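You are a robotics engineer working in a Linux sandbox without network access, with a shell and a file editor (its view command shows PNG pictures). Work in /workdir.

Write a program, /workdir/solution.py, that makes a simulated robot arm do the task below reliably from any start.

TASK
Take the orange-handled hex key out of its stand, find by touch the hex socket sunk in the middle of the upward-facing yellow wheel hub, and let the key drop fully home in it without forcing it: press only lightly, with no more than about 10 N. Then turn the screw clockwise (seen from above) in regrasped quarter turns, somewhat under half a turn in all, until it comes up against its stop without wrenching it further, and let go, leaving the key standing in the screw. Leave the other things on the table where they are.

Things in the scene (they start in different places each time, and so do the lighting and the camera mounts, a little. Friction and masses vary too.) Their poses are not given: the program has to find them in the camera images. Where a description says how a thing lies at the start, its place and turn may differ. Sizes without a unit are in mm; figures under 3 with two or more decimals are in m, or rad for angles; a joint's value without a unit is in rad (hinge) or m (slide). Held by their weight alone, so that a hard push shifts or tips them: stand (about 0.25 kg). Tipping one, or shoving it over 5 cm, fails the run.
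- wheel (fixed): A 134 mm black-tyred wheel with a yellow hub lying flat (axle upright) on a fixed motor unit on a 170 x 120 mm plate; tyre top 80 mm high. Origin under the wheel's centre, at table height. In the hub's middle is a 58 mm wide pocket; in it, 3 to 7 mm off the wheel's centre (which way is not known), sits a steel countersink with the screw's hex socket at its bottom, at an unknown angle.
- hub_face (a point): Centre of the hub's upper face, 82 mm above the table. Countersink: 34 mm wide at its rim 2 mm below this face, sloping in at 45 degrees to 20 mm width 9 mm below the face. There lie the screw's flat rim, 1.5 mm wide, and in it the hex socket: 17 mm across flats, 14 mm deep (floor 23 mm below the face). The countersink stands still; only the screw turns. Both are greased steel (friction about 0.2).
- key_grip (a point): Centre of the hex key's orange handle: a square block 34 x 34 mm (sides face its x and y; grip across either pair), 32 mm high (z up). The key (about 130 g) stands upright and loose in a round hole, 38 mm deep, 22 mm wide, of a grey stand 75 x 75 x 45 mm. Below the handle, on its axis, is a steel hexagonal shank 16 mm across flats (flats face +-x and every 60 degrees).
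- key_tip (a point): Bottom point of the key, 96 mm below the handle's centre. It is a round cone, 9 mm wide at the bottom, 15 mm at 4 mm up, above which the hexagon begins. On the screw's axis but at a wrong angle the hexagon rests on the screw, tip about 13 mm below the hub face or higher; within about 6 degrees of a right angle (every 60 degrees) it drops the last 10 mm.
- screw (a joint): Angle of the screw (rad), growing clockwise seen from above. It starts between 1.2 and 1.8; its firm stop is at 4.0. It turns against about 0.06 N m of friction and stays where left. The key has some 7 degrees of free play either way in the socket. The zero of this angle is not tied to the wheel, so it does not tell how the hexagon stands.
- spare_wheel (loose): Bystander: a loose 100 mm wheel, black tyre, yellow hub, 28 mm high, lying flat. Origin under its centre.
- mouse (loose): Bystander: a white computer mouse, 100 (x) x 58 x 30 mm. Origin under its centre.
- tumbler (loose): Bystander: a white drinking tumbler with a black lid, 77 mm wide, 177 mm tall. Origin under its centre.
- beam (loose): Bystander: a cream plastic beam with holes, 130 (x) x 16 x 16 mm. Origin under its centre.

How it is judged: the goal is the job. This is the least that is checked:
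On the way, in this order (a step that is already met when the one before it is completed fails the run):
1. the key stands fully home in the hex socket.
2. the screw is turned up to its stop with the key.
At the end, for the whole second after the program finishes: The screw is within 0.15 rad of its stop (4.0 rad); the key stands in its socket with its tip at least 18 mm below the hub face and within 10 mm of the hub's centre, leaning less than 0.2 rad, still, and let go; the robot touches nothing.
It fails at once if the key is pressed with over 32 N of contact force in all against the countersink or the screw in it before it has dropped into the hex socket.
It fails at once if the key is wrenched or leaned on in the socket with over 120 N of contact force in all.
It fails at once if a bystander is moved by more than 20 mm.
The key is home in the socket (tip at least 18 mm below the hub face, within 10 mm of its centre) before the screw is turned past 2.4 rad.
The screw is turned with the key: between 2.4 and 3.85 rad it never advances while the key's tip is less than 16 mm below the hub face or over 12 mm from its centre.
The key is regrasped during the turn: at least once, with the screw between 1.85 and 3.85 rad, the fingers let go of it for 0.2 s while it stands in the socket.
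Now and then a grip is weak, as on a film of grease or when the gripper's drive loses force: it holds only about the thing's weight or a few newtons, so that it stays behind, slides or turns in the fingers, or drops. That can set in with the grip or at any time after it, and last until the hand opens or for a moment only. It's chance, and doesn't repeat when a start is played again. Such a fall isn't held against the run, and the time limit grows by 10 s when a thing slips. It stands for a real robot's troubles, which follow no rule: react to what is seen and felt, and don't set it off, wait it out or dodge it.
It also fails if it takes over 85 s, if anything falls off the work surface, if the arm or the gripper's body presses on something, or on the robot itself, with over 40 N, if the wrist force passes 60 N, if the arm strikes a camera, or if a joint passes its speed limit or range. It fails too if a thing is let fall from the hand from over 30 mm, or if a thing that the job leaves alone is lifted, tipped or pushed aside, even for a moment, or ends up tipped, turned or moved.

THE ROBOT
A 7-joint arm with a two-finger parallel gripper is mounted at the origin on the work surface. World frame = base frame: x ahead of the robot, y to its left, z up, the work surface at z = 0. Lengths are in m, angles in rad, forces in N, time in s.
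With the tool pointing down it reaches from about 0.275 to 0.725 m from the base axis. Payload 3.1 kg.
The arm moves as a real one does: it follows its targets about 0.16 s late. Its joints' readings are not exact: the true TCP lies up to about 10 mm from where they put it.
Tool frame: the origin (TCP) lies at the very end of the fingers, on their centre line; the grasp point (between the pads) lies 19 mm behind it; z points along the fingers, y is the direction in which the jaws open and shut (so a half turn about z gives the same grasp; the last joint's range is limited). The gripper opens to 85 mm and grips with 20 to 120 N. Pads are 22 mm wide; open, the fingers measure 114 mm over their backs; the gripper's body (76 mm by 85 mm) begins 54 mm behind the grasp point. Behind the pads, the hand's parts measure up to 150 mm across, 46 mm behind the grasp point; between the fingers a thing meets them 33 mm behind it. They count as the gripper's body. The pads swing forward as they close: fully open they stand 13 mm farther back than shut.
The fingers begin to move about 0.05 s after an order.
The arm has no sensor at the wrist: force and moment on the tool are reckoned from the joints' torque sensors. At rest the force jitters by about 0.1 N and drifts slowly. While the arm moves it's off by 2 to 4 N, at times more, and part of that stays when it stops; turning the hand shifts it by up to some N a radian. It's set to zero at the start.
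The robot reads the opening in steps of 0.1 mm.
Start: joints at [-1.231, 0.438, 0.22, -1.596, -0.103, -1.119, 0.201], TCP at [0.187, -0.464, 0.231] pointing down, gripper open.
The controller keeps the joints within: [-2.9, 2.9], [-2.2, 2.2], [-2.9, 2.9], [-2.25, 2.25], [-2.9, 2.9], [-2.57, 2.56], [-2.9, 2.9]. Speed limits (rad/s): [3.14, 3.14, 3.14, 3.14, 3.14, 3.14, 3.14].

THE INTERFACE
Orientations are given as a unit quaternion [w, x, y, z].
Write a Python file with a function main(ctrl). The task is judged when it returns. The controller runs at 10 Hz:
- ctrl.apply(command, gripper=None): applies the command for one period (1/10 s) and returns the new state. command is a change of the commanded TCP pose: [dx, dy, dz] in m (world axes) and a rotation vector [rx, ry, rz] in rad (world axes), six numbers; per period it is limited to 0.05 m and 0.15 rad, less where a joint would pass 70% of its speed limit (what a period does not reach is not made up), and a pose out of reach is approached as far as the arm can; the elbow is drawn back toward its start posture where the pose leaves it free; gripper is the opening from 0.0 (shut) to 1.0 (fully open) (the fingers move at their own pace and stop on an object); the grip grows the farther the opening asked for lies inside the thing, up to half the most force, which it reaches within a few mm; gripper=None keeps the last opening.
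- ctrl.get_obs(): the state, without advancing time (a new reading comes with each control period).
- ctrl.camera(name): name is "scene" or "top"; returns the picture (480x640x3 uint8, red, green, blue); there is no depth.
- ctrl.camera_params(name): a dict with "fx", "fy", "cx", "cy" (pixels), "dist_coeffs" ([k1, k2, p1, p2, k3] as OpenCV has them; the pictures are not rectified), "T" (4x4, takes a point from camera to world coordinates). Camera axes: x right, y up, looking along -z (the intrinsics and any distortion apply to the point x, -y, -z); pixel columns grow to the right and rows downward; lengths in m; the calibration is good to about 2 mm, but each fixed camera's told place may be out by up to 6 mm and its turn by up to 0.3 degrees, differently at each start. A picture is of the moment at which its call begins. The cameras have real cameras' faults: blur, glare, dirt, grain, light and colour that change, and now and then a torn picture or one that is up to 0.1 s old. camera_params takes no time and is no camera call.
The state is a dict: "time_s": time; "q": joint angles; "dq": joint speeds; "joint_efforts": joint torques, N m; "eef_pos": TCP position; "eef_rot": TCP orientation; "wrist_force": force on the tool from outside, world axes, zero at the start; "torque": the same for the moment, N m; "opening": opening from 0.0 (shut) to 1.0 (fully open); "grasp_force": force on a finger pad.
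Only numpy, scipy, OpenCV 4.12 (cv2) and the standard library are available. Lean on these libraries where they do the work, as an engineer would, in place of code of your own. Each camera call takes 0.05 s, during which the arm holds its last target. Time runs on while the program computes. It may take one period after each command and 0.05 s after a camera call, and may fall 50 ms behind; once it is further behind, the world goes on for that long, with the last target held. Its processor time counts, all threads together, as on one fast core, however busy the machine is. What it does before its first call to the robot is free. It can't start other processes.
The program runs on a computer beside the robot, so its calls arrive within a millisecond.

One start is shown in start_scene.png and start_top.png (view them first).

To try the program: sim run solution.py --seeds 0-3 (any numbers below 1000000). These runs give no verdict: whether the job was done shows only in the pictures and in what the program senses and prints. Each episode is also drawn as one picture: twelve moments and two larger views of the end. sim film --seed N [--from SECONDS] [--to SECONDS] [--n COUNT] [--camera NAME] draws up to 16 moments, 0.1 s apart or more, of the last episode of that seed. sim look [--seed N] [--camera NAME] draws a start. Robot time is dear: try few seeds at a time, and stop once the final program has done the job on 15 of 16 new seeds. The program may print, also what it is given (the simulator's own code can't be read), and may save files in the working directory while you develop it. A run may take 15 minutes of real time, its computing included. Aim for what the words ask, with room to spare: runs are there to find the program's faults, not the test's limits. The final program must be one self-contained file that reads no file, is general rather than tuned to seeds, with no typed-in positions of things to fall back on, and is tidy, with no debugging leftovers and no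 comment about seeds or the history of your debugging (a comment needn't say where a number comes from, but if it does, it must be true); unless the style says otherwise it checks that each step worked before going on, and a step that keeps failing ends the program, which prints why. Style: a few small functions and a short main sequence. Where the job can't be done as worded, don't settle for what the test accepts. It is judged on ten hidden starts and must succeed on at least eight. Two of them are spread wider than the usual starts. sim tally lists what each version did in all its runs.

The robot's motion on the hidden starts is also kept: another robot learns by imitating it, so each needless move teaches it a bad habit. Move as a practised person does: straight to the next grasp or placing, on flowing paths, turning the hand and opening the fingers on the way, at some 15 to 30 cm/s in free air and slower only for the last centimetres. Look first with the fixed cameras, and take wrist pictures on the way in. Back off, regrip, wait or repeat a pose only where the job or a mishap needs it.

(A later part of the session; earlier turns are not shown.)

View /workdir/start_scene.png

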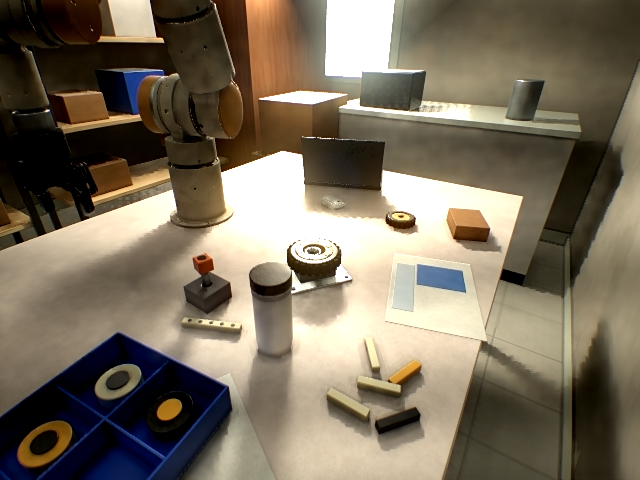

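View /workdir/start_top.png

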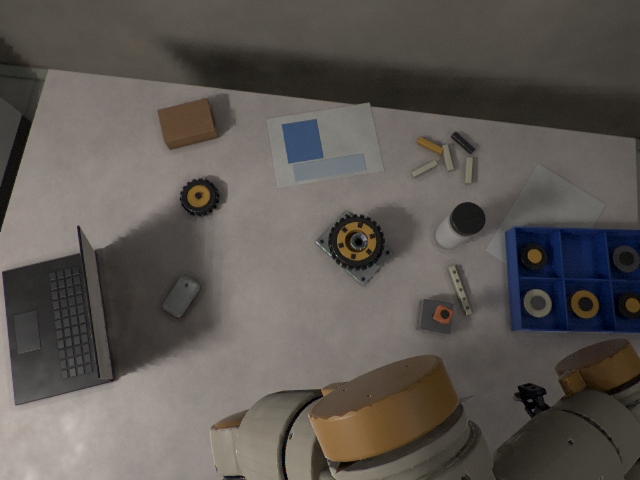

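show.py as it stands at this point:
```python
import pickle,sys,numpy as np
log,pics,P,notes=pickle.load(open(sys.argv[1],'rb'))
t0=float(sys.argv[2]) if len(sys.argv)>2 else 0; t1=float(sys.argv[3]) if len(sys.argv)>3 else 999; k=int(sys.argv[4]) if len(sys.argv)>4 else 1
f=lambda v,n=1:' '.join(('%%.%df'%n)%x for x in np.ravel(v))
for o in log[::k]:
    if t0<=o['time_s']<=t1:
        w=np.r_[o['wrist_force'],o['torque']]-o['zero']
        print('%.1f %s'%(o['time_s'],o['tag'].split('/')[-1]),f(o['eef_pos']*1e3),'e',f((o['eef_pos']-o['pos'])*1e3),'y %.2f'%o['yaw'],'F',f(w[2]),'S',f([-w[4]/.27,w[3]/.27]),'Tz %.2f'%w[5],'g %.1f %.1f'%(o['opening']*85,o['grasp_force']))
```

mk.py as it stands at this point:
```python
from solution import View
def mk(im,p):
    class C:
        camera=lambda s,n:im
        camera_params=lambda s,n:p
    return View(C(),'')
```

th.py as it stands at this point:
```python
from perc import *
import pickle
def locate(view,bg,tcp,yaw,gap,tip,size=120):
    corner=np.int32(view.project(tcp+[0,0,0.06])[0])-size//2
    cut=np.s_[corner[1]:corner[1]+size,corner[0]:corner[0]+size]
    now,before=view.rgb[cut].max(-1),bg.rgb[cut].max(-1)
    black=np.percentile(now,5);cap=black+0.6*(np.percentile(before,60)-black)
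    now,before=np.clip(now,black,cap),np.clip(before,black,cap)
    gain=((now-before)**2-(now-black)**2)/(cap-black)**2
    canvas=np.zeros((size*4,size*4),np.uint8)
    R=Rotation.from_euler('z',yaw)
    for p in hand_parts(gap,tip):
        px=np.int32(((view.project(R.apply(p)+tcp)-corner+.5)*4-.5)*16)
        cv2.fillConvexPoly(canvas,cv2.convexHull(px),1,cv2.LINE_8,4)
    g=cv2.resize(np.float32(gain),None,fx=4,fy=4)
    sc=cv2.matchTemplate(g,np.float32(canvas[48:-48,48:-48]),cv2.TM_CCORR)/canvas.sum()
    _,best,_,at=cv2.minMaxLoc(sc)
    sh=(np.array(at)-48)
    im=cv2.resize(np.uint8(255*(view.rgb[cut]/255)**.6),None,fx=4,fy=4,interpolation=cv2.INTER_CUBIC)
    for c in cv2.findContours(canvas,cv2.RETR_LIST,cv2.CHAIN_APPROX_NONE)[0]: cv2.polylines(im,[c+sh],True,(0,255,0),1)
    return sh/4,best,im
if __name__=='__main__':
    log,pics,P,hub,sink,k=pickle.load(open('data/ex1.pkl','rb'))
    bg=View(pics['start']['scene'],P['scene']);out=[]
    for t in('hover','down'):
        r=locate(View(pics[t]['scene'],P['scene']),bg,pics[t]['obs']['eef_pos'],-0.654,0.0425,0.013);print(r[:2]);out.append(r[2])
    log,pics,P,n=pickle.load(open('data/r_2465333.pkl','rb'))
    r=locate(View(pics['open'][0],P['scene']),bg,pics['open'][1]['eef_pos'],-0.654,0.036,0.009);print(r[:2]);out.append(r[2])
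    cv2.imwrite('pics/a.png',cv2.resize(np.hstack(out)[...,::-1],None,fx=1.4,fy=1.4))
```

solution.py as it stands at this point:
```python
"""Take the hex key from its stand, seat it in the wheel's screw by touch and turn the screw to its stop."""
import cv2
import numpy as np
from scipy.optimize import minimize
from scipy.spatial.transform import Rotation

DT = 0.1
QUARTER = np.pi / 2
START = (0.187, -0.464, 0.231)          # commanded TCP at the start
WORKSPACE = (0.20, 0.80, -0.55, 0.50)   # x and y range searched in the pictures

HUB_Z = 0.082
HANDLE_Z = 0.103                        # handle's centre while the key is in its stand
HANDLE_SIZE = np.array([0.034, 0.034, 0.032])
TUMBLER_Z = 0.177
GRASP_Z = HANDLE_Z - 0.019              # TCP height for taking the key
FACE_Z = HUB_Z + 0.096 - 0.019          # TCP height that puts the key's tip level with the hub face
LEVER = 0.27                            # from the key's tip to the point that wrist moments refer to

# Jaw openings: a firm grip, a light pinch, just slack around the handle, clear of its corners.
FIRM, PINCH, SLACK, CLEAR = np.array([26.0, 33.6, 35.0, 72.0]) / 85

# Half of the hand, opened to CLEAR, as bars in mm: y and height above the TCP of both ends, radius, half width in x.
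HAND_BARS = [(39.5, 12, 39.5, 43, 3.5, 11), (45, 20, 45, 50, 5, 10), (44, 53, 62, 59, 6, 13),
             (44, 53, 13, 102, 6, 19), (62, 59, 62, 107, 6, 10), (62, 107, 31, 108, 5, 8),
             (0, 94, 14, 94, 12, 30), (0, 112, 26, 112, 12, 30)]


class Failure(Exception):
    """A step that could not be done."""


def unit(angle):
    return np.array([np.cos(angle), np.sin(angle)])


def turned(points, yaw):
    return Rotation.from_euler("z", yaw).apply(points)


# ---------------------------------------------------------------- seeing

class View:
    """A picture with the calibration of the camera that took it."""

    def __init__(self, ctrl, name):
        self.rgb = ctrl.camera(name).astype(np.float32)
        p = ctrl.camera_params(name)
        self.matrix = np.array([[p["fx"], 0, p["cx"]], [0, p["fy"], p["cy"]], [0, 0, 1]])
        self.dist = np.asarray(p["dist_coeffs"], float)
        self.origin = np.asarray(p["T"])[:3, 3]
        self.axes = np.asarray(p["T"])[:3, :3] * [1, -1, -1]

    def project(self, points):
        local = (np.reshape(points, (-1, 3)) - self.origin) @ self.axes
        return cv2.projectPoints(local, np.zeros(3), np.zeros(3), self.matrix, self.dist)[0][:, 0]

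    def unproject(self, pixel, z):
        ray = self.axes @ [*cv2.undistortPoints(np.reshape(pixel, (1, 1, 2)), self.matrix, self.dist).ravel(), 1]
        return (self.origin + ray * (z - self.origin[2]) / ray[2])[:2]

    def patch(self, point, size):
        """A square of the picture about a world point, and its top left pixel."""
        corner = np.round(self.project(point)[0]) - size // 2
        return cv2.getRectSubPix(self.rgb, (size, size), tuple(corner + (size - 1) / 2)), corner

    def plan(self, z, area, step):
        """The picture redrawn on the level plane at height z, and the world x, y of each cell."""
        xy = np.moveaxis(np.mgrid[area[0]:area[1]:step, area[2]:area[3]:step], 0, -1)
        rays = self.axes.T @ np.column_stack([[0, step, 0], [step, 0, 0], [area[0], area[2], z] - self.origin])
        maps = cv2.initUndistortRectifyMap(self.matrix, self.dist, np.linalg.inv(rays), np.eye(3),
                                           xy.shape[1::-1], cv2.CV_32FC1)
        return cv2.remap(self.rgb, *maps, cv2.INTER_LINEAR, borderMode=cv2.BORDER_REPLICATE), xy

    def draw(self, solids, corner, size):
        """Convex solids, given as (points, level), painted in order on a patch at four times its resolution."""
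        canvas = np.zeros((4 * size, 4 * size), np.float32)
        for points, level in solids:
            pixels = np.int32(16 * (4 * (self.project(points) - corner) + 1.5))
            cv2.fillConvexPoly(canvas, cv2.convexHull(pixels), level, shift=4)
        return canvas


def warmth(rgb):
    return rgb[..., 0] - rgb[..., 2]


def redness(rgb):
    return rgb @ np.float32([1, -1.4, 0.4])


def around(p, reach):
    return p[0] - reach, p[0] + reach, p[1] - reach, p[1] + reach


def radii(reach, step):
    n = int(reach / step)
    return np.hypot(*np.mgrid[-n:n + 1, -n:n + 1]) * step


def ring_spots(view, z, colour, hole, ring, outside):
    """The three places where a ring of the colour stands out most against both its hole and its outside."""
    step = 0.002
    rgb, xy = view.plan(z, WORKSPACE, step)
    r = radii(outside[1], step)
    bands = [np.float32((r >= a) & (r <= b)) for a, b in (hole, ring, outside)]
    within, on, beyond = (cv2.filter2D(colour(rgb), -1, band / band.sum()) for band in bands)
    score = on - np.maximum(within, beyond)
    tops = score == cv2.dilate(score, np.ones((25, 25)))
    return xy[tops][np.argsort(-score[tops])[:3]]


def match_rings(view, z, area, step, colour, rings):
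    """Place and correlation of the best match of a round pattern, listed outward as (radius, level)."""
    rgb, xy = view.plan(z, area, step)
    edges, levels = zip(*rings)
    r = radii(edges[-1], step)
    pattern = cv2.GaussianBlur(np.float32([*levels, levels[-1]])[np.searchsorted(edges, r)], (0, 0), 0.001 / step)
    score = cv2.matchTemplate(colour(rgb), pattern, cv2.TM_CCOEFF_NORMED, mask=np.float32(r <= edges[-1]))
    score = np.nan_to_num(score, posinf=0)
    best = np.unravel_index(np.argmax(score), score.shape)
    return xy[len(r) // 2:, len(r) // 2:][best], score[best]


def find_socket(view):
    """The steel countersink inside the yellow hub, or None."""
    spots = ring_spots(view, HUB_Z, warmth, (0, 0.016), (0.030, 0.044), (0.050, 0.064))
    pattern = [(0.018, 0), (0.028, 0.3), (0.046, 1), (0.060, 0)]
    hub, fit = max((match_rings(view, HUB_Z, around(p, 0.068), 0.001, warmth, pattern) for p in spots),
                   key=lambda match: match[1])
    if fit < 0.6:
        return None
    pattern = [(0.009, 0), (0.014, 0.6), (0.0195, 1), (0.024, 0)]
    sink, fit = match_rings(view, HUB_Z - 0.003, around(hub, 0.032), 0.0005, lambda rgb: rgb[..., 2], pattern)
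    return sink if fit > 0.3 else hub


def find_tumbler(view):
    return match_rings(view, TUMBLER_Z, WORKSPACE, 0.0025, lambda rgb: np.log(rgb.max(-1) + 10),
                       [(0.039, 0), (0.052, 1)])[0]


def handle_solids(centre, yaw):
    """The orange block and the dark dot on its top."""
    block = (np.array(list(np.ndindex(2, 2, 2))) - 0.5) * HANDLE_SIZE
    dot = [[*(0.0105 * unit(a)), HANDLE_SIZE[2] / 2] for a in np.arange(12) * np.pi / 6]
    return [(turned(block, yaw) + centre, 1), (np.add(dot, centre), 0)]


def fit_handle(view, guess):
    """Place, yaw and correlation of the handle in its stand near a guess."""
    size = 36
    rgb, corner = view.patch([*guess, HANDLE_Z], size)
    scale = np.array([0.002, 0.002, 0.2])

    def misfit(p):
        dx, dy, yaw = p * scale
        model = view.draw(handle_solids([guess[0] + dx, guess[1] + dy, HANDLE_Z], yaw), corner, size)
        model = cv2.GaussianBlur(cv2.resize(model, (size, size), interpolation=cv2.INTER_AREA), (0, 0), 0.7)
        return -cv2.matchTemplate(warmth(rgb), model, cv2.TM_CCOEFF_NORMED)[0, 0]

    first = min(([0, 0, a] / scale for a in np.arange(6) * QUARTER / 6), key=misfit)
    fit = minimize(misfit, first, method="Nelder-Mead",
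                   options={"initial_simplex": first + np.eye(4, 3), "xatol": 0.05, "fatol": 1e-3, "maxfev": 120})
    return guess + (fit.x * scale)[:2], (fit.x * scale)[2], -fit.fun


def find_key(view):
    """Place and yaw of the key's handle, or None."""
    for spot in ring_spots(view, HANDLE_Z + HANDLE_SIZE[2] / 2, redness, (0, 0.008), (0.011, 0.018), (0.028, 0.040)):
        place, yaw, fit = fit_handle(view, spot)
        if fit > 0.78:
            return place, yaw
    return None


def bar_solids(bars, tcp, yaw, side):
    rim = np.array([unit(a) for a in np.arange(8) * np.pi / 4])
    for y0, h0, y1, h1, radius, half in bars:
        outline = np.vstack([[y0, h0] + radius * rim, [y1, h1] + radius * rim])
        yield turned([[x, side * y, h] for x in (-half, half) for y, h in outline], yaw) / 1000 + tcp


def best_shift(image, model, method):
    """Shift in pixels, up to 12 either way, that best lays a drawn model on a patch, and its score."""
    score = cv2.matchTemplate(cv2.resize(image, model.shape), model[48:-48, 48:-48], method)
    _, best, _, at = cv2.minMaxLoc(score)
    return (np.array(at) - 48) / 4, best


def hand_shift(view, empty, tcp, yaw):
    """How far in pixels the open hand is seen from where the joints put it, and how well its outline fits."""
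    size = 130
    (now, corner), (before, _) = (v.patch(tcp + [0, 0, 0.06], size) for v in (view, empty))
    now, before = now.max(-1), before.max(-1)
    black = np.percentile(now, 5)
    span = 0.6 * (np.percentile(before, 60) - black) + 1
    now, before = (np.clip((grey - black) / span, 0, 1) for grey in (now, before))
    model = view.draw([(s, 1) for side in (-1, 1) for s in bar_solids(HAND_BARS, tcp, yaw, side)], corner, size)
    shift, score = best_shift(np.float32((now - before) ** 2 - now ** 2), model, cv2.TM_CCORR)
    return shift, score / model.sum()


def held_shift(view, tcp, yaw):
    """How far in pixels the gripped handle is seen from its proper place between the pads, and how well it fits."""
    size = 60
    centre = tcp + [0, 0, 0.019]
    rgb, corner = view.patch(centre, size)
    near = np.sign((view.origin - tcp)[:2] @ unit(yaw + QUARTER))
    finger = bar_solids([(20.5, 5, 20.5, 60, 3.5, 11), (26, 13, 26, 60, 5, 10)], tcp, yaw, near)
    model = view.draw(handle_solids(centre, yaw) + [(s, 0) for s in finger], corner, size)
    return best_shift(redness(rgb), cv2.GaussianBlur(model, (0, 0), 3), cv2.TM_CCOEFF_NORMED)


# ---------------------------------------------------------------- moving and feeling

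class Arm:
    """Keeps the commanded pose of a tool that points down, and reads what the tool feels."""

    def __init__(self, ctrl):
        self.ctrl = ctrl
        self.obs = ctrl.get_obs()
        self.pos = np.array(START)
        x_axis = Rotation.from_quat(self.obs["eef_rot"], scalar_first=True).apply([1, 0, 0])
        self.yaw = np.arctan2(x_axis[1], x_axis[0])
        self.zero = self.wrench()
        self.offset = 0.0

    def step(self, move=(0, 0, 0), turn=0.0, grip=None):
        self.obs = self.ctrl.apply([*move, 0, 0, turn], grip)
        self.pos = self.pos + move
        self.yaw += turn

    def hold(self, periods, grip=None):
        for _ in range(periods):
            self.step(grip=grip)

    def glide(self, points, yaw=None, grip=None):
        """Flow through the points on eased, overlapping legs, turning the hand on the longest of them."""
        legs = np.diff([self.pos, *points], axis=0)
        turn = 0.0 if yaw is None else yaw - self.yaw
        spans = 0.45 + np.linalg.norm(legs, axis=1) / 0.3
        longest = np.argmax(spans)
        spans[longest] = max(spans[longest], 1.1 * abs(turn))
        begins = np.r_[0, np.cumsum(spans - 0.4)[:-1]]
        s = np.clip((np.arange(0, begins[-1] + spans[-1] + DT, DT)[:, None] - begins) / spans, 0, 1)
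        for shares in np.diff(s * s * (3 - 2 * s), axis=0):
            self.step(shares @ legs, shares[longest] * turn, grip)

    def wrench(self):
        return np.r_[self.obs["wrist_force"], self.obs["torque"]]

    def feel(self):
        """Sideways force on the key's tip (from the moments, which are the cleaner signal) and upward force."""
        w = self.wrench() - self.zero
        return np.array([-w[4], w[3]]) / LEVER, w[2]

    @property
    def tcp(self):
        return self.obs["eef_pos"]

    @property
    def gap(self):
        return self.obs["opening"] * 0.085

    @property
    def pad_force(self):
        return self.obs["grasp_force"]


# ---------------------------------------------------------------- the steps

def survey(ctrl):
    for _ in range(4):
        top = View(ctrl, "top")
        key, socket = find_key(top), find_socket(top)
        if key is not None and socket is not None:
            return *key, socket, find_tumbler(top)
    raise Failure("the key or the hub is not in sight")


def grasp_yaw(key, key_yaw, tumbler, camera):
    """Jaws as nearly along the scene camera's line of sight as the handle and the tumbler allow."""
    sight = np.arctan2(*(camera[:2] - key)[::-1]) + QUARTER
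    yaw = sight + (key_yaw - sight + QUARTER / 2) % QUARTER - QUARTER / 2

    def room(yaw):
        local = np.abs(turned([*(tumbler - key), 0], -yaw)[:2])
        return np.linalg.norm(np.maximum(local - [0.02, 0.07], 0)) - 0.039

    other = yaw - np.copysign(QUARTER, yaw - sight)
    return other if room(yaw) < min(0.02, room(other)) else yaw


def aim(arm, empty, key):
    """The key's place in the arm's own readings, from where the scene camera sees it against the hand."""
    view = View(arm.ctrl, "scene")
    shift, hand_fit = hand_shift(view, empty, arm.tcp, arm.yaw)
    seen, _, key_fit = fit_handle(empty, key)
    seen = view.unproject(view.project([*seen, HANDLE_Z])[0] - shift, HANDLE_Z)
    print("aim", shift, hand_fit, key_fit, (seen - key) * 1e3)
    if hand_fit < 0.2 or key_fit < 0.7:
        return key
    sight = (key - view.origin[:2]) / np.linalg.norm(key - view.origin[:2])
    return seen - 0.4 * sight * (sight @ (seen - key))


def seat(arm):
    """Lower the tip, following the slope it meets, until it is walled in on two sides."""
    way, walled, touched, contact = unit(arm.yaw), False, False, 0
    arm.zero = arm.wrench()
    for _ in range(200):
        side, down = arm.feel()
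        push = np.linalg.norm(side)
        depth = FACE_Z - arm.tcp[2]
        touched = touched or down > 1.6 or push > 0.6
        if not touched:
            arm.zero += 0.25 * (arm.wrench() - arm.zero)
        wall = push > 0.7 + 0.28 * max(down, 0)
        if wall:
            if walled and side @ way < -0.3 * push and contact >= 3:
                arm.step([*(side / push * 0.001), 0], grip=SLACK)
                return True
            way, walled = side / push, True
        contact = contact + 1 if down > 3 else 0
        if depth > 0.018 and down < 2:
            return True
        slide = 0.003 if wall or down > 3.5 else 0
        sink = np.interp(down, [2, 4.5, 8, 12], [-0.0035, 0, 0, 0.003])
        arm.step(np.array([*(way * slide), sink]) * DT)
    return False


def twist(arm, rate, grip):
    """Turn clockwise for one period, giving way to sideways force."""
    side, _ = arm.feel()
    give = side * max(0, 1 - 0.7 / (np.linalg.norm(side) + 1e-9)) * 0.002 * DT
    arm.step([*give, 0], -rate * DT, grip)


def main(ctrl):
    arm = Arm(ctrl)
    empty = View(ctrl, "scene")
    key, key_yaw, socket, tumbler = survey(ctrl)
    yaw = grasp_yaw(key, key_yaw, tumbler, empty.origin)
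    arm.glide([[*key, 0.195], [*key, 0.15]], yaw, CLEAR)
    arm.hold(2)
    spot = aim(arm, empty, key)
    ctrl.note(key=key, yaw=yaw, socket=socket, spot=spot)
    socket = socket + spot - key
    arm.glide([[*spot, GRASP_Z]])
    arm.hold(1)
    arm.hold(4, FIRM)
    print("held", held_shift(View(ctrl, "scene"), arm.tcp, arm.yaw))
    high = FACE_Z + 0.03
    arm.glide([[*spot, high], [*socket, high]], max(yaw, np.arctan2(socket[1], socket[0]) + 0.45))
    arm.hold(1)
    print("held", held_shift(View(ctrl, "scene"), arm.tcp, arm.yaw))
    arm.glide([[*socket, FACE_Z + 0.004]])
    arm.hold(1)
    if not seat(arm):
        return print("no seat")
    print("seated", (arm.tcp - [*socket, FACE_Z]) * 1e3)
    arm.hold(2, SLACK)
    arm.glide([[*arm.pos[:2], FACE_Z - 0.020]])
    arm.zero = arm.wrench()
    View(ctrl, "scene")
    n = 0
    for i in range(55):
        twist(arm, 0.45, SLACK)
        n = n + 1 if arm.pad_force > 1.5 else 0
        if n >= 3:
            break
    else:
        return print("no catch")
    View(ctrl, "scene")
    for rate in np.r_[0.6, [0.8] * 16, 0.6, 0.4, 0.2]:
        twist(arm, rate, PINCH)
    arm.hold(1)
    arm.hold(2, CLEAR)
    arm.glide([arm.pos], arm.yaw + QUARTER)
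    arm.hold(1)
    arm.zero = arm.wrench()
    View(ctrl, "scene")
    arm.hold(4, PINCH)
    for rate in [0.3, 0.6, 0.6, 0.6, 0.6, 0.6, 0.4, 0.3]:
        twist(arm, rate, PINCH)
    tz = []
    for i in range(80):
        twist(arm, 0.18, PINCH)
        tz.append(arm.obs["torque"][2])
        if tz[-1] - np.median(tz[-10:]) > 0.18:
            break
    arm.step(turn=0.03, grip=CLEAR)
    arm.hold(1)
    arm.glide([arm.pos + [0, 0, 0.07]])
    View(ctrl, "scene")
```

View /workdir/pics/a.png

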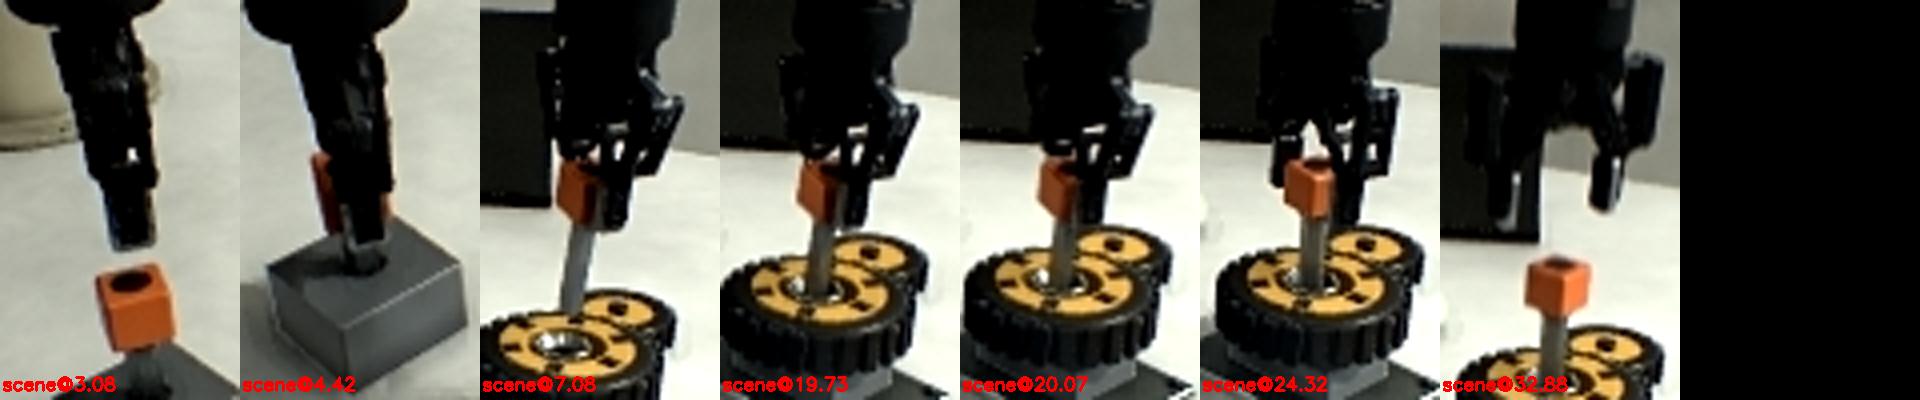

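```bash
cd /workdir; python3 show.py data/r_2465333.pkl 3.8 5.3; python3 - <<'E'
s=open('/workdir/solution.py').read()
s=s.replace("(0, 94, 14, 94, 12, 30), (0, 112, 26, 112, 12, 30)]","(0, 94, 14, 94, 12, 26), (0, 108, 20, 108, 8, 33), (26, 112, 26, 200, 12, 15), (0, 112, 0, 200, 26, 30)]")
s=s.replace('''    shift, score = best_shift(np.float32((now - before) ** 2 - now ** 2), model, cv2.TM_CCORR)
    return shift, score / model.sum()''','''    evidence = np.float32((now - before) ** 2 - now ** 2)
    top = int(view.project(tcp + [0, 0, 0.12])[0, 1] - corner[1])
    evidence[:top] = 0
    shift, score = best_shift(evidence, model, cv2.TM_CCORR)
    return shift, score / model[4 * top:].sum()''')
s=s.replace("    size = 130\n","    size = 140\n")
open('/workdir/solution.py','w').write(s)
E
cat > th.py <<'E'
from solution import *
from mk import mk
import pickle,sys
def overlay(view,tcp,yaw,sh):
    rgb,corner=view.patch(tcp+[0,0,0.05],120)
    model=view.draw([(s,1) for side in(-1,1) for s in bar_solids(HAND_BARS,tcp,yaw,side)],corner,120)
    im=cv2.resize(np.uint8(255*(rgb/255)**.6),None,fx=4,fy=4,interpolation=cv2.INTER_CUBIC)
    for c in cv2.findContours(np.uint8(model),cv2.RETR_LIST,cv2.CHAIN_APPROX_NONE)[0]: cv2.polylines(im,[c+np.int32(sh*4)],True,(0,255,0),1)
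    return im
out=[]
for f in sys.argv[1:]:
    log,pics,P,n=pickle.load(open(f,'rb'))
    sc=[v for k,v in pics.items() if k.startswith('scene')]
    bg=mk(sc[0][0],P['scene']);v=mk(sc[1][0],P['scene']);o=sc[1][1]
    yaw=[l for l in log if l['time_s']<=o['time_s']][-1]['yaw']
    sh,q=hand_shift(v,bg,o['eef_pos'],yaw);print(f,sh,q)
    out.append(overlay(v,o['eef_pos'],yaw,sh))
out+=[out[0]*0]*(-len(out)%4)
cv2.imwrite('pics/a.png',np.vstack([np.hstack(out[i:i+4]) for i in range(0,len(out),4)])[...,::-1])
E
python3 th.py data/r_2465333.pkl
```

View /workdir/pics/a.png

```text
3.9 glide 454.3 -319.9 85.6 e -1.8 2.7 1.6 y 0.93 F 0.1 S 0.0 1.1 Tz 0.72 g 72.0 0.0
4.0 hold 455.6 -321.6 84.5 e -0.5 1.0 0.5 y 0.93 F 0.6 S 0.0 1.3 Tz 0.70 g 72.0 0.1
4.1 hold 456.3 -323.3 85.1 e 0.1 -0.7 1.1 y 0.93 F -0.5 S -0.4 1.0 Tz 0.81 g 66.2 0.0
4.2 hold 456.1 -322.8 85.1 e -0.1 -0.2 1.1 y 0.93 F 3.1 S -2.3 2.6 Tz 0.74 g 51.8 1.5
4.3 hold 456.0 -322.6 84.8 e -0.1 -0.0 0.8 y 0.93 F 10.3 S -2.0 3.0 Tz 0.71 g 36.6 22.4
4.4 hold 456.2 -322.8 85.2 e 0.1 -0.2 1.2 y 0.93 F 8.3 S -2.6 2.7 Tz 0.79 g 35.3 59.3
4.5 glide 456.3 -322.7 85.3 e 0.1 -0.1 -3.2 y 0.93 F 4.4 S -2.9 2.3 Tz 0.79 g 35.3 58.9
4.6 glide 457.2 -322.3 85.7 e 1.1 0.3 -14.7 y 0.93 F -1.5 S -0.5 0.4 Tz 0.74 g 35.2 59.5
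4.7 glide 455.3 -320.7 91.4 e -0.8 1.9 -25.8 y 0.93 F -3.8 S -0.1 0.8 Tz 0.72 g 35.1 59.9
4.8 glide 455.1 -322.3 107.4 e -1.1 0.3 -29.1 y 0.93 F -1.2 S -0.1 1.0 Tz 0.71 g 35.1 60.3
4.9 glide 455.9 -322.6 126.1 e -1.6 -3.1 -29.7 y 0.93 F -2.4 S -0.4 0.6 Tz 0.65 g 35.1 60.3
5.0 glide 457.1 -321.0 144.9 e -4.4 -10.3 -27.6 y 0.93 F -1.7 S -0.1 0.9 Tz 0.67 g 35.1 60.3
5.1 glide 458.7 -316.9 162.7 e -8.9 -20.1 -21.8 y 0.93 F -0.3 S -0.2 0.7 Tz 0.68 g 35.1 60.3
5.2 glide 464.1 -306.0 177.0 e -11.6 -27.4 -12.0 y 0.93 F -0.7 S -0.3 0.7 Tz 0.70 g 35.1 60.3
data/r_2465333.pkl [ -4.25 -11.  ] 0.50397265
```

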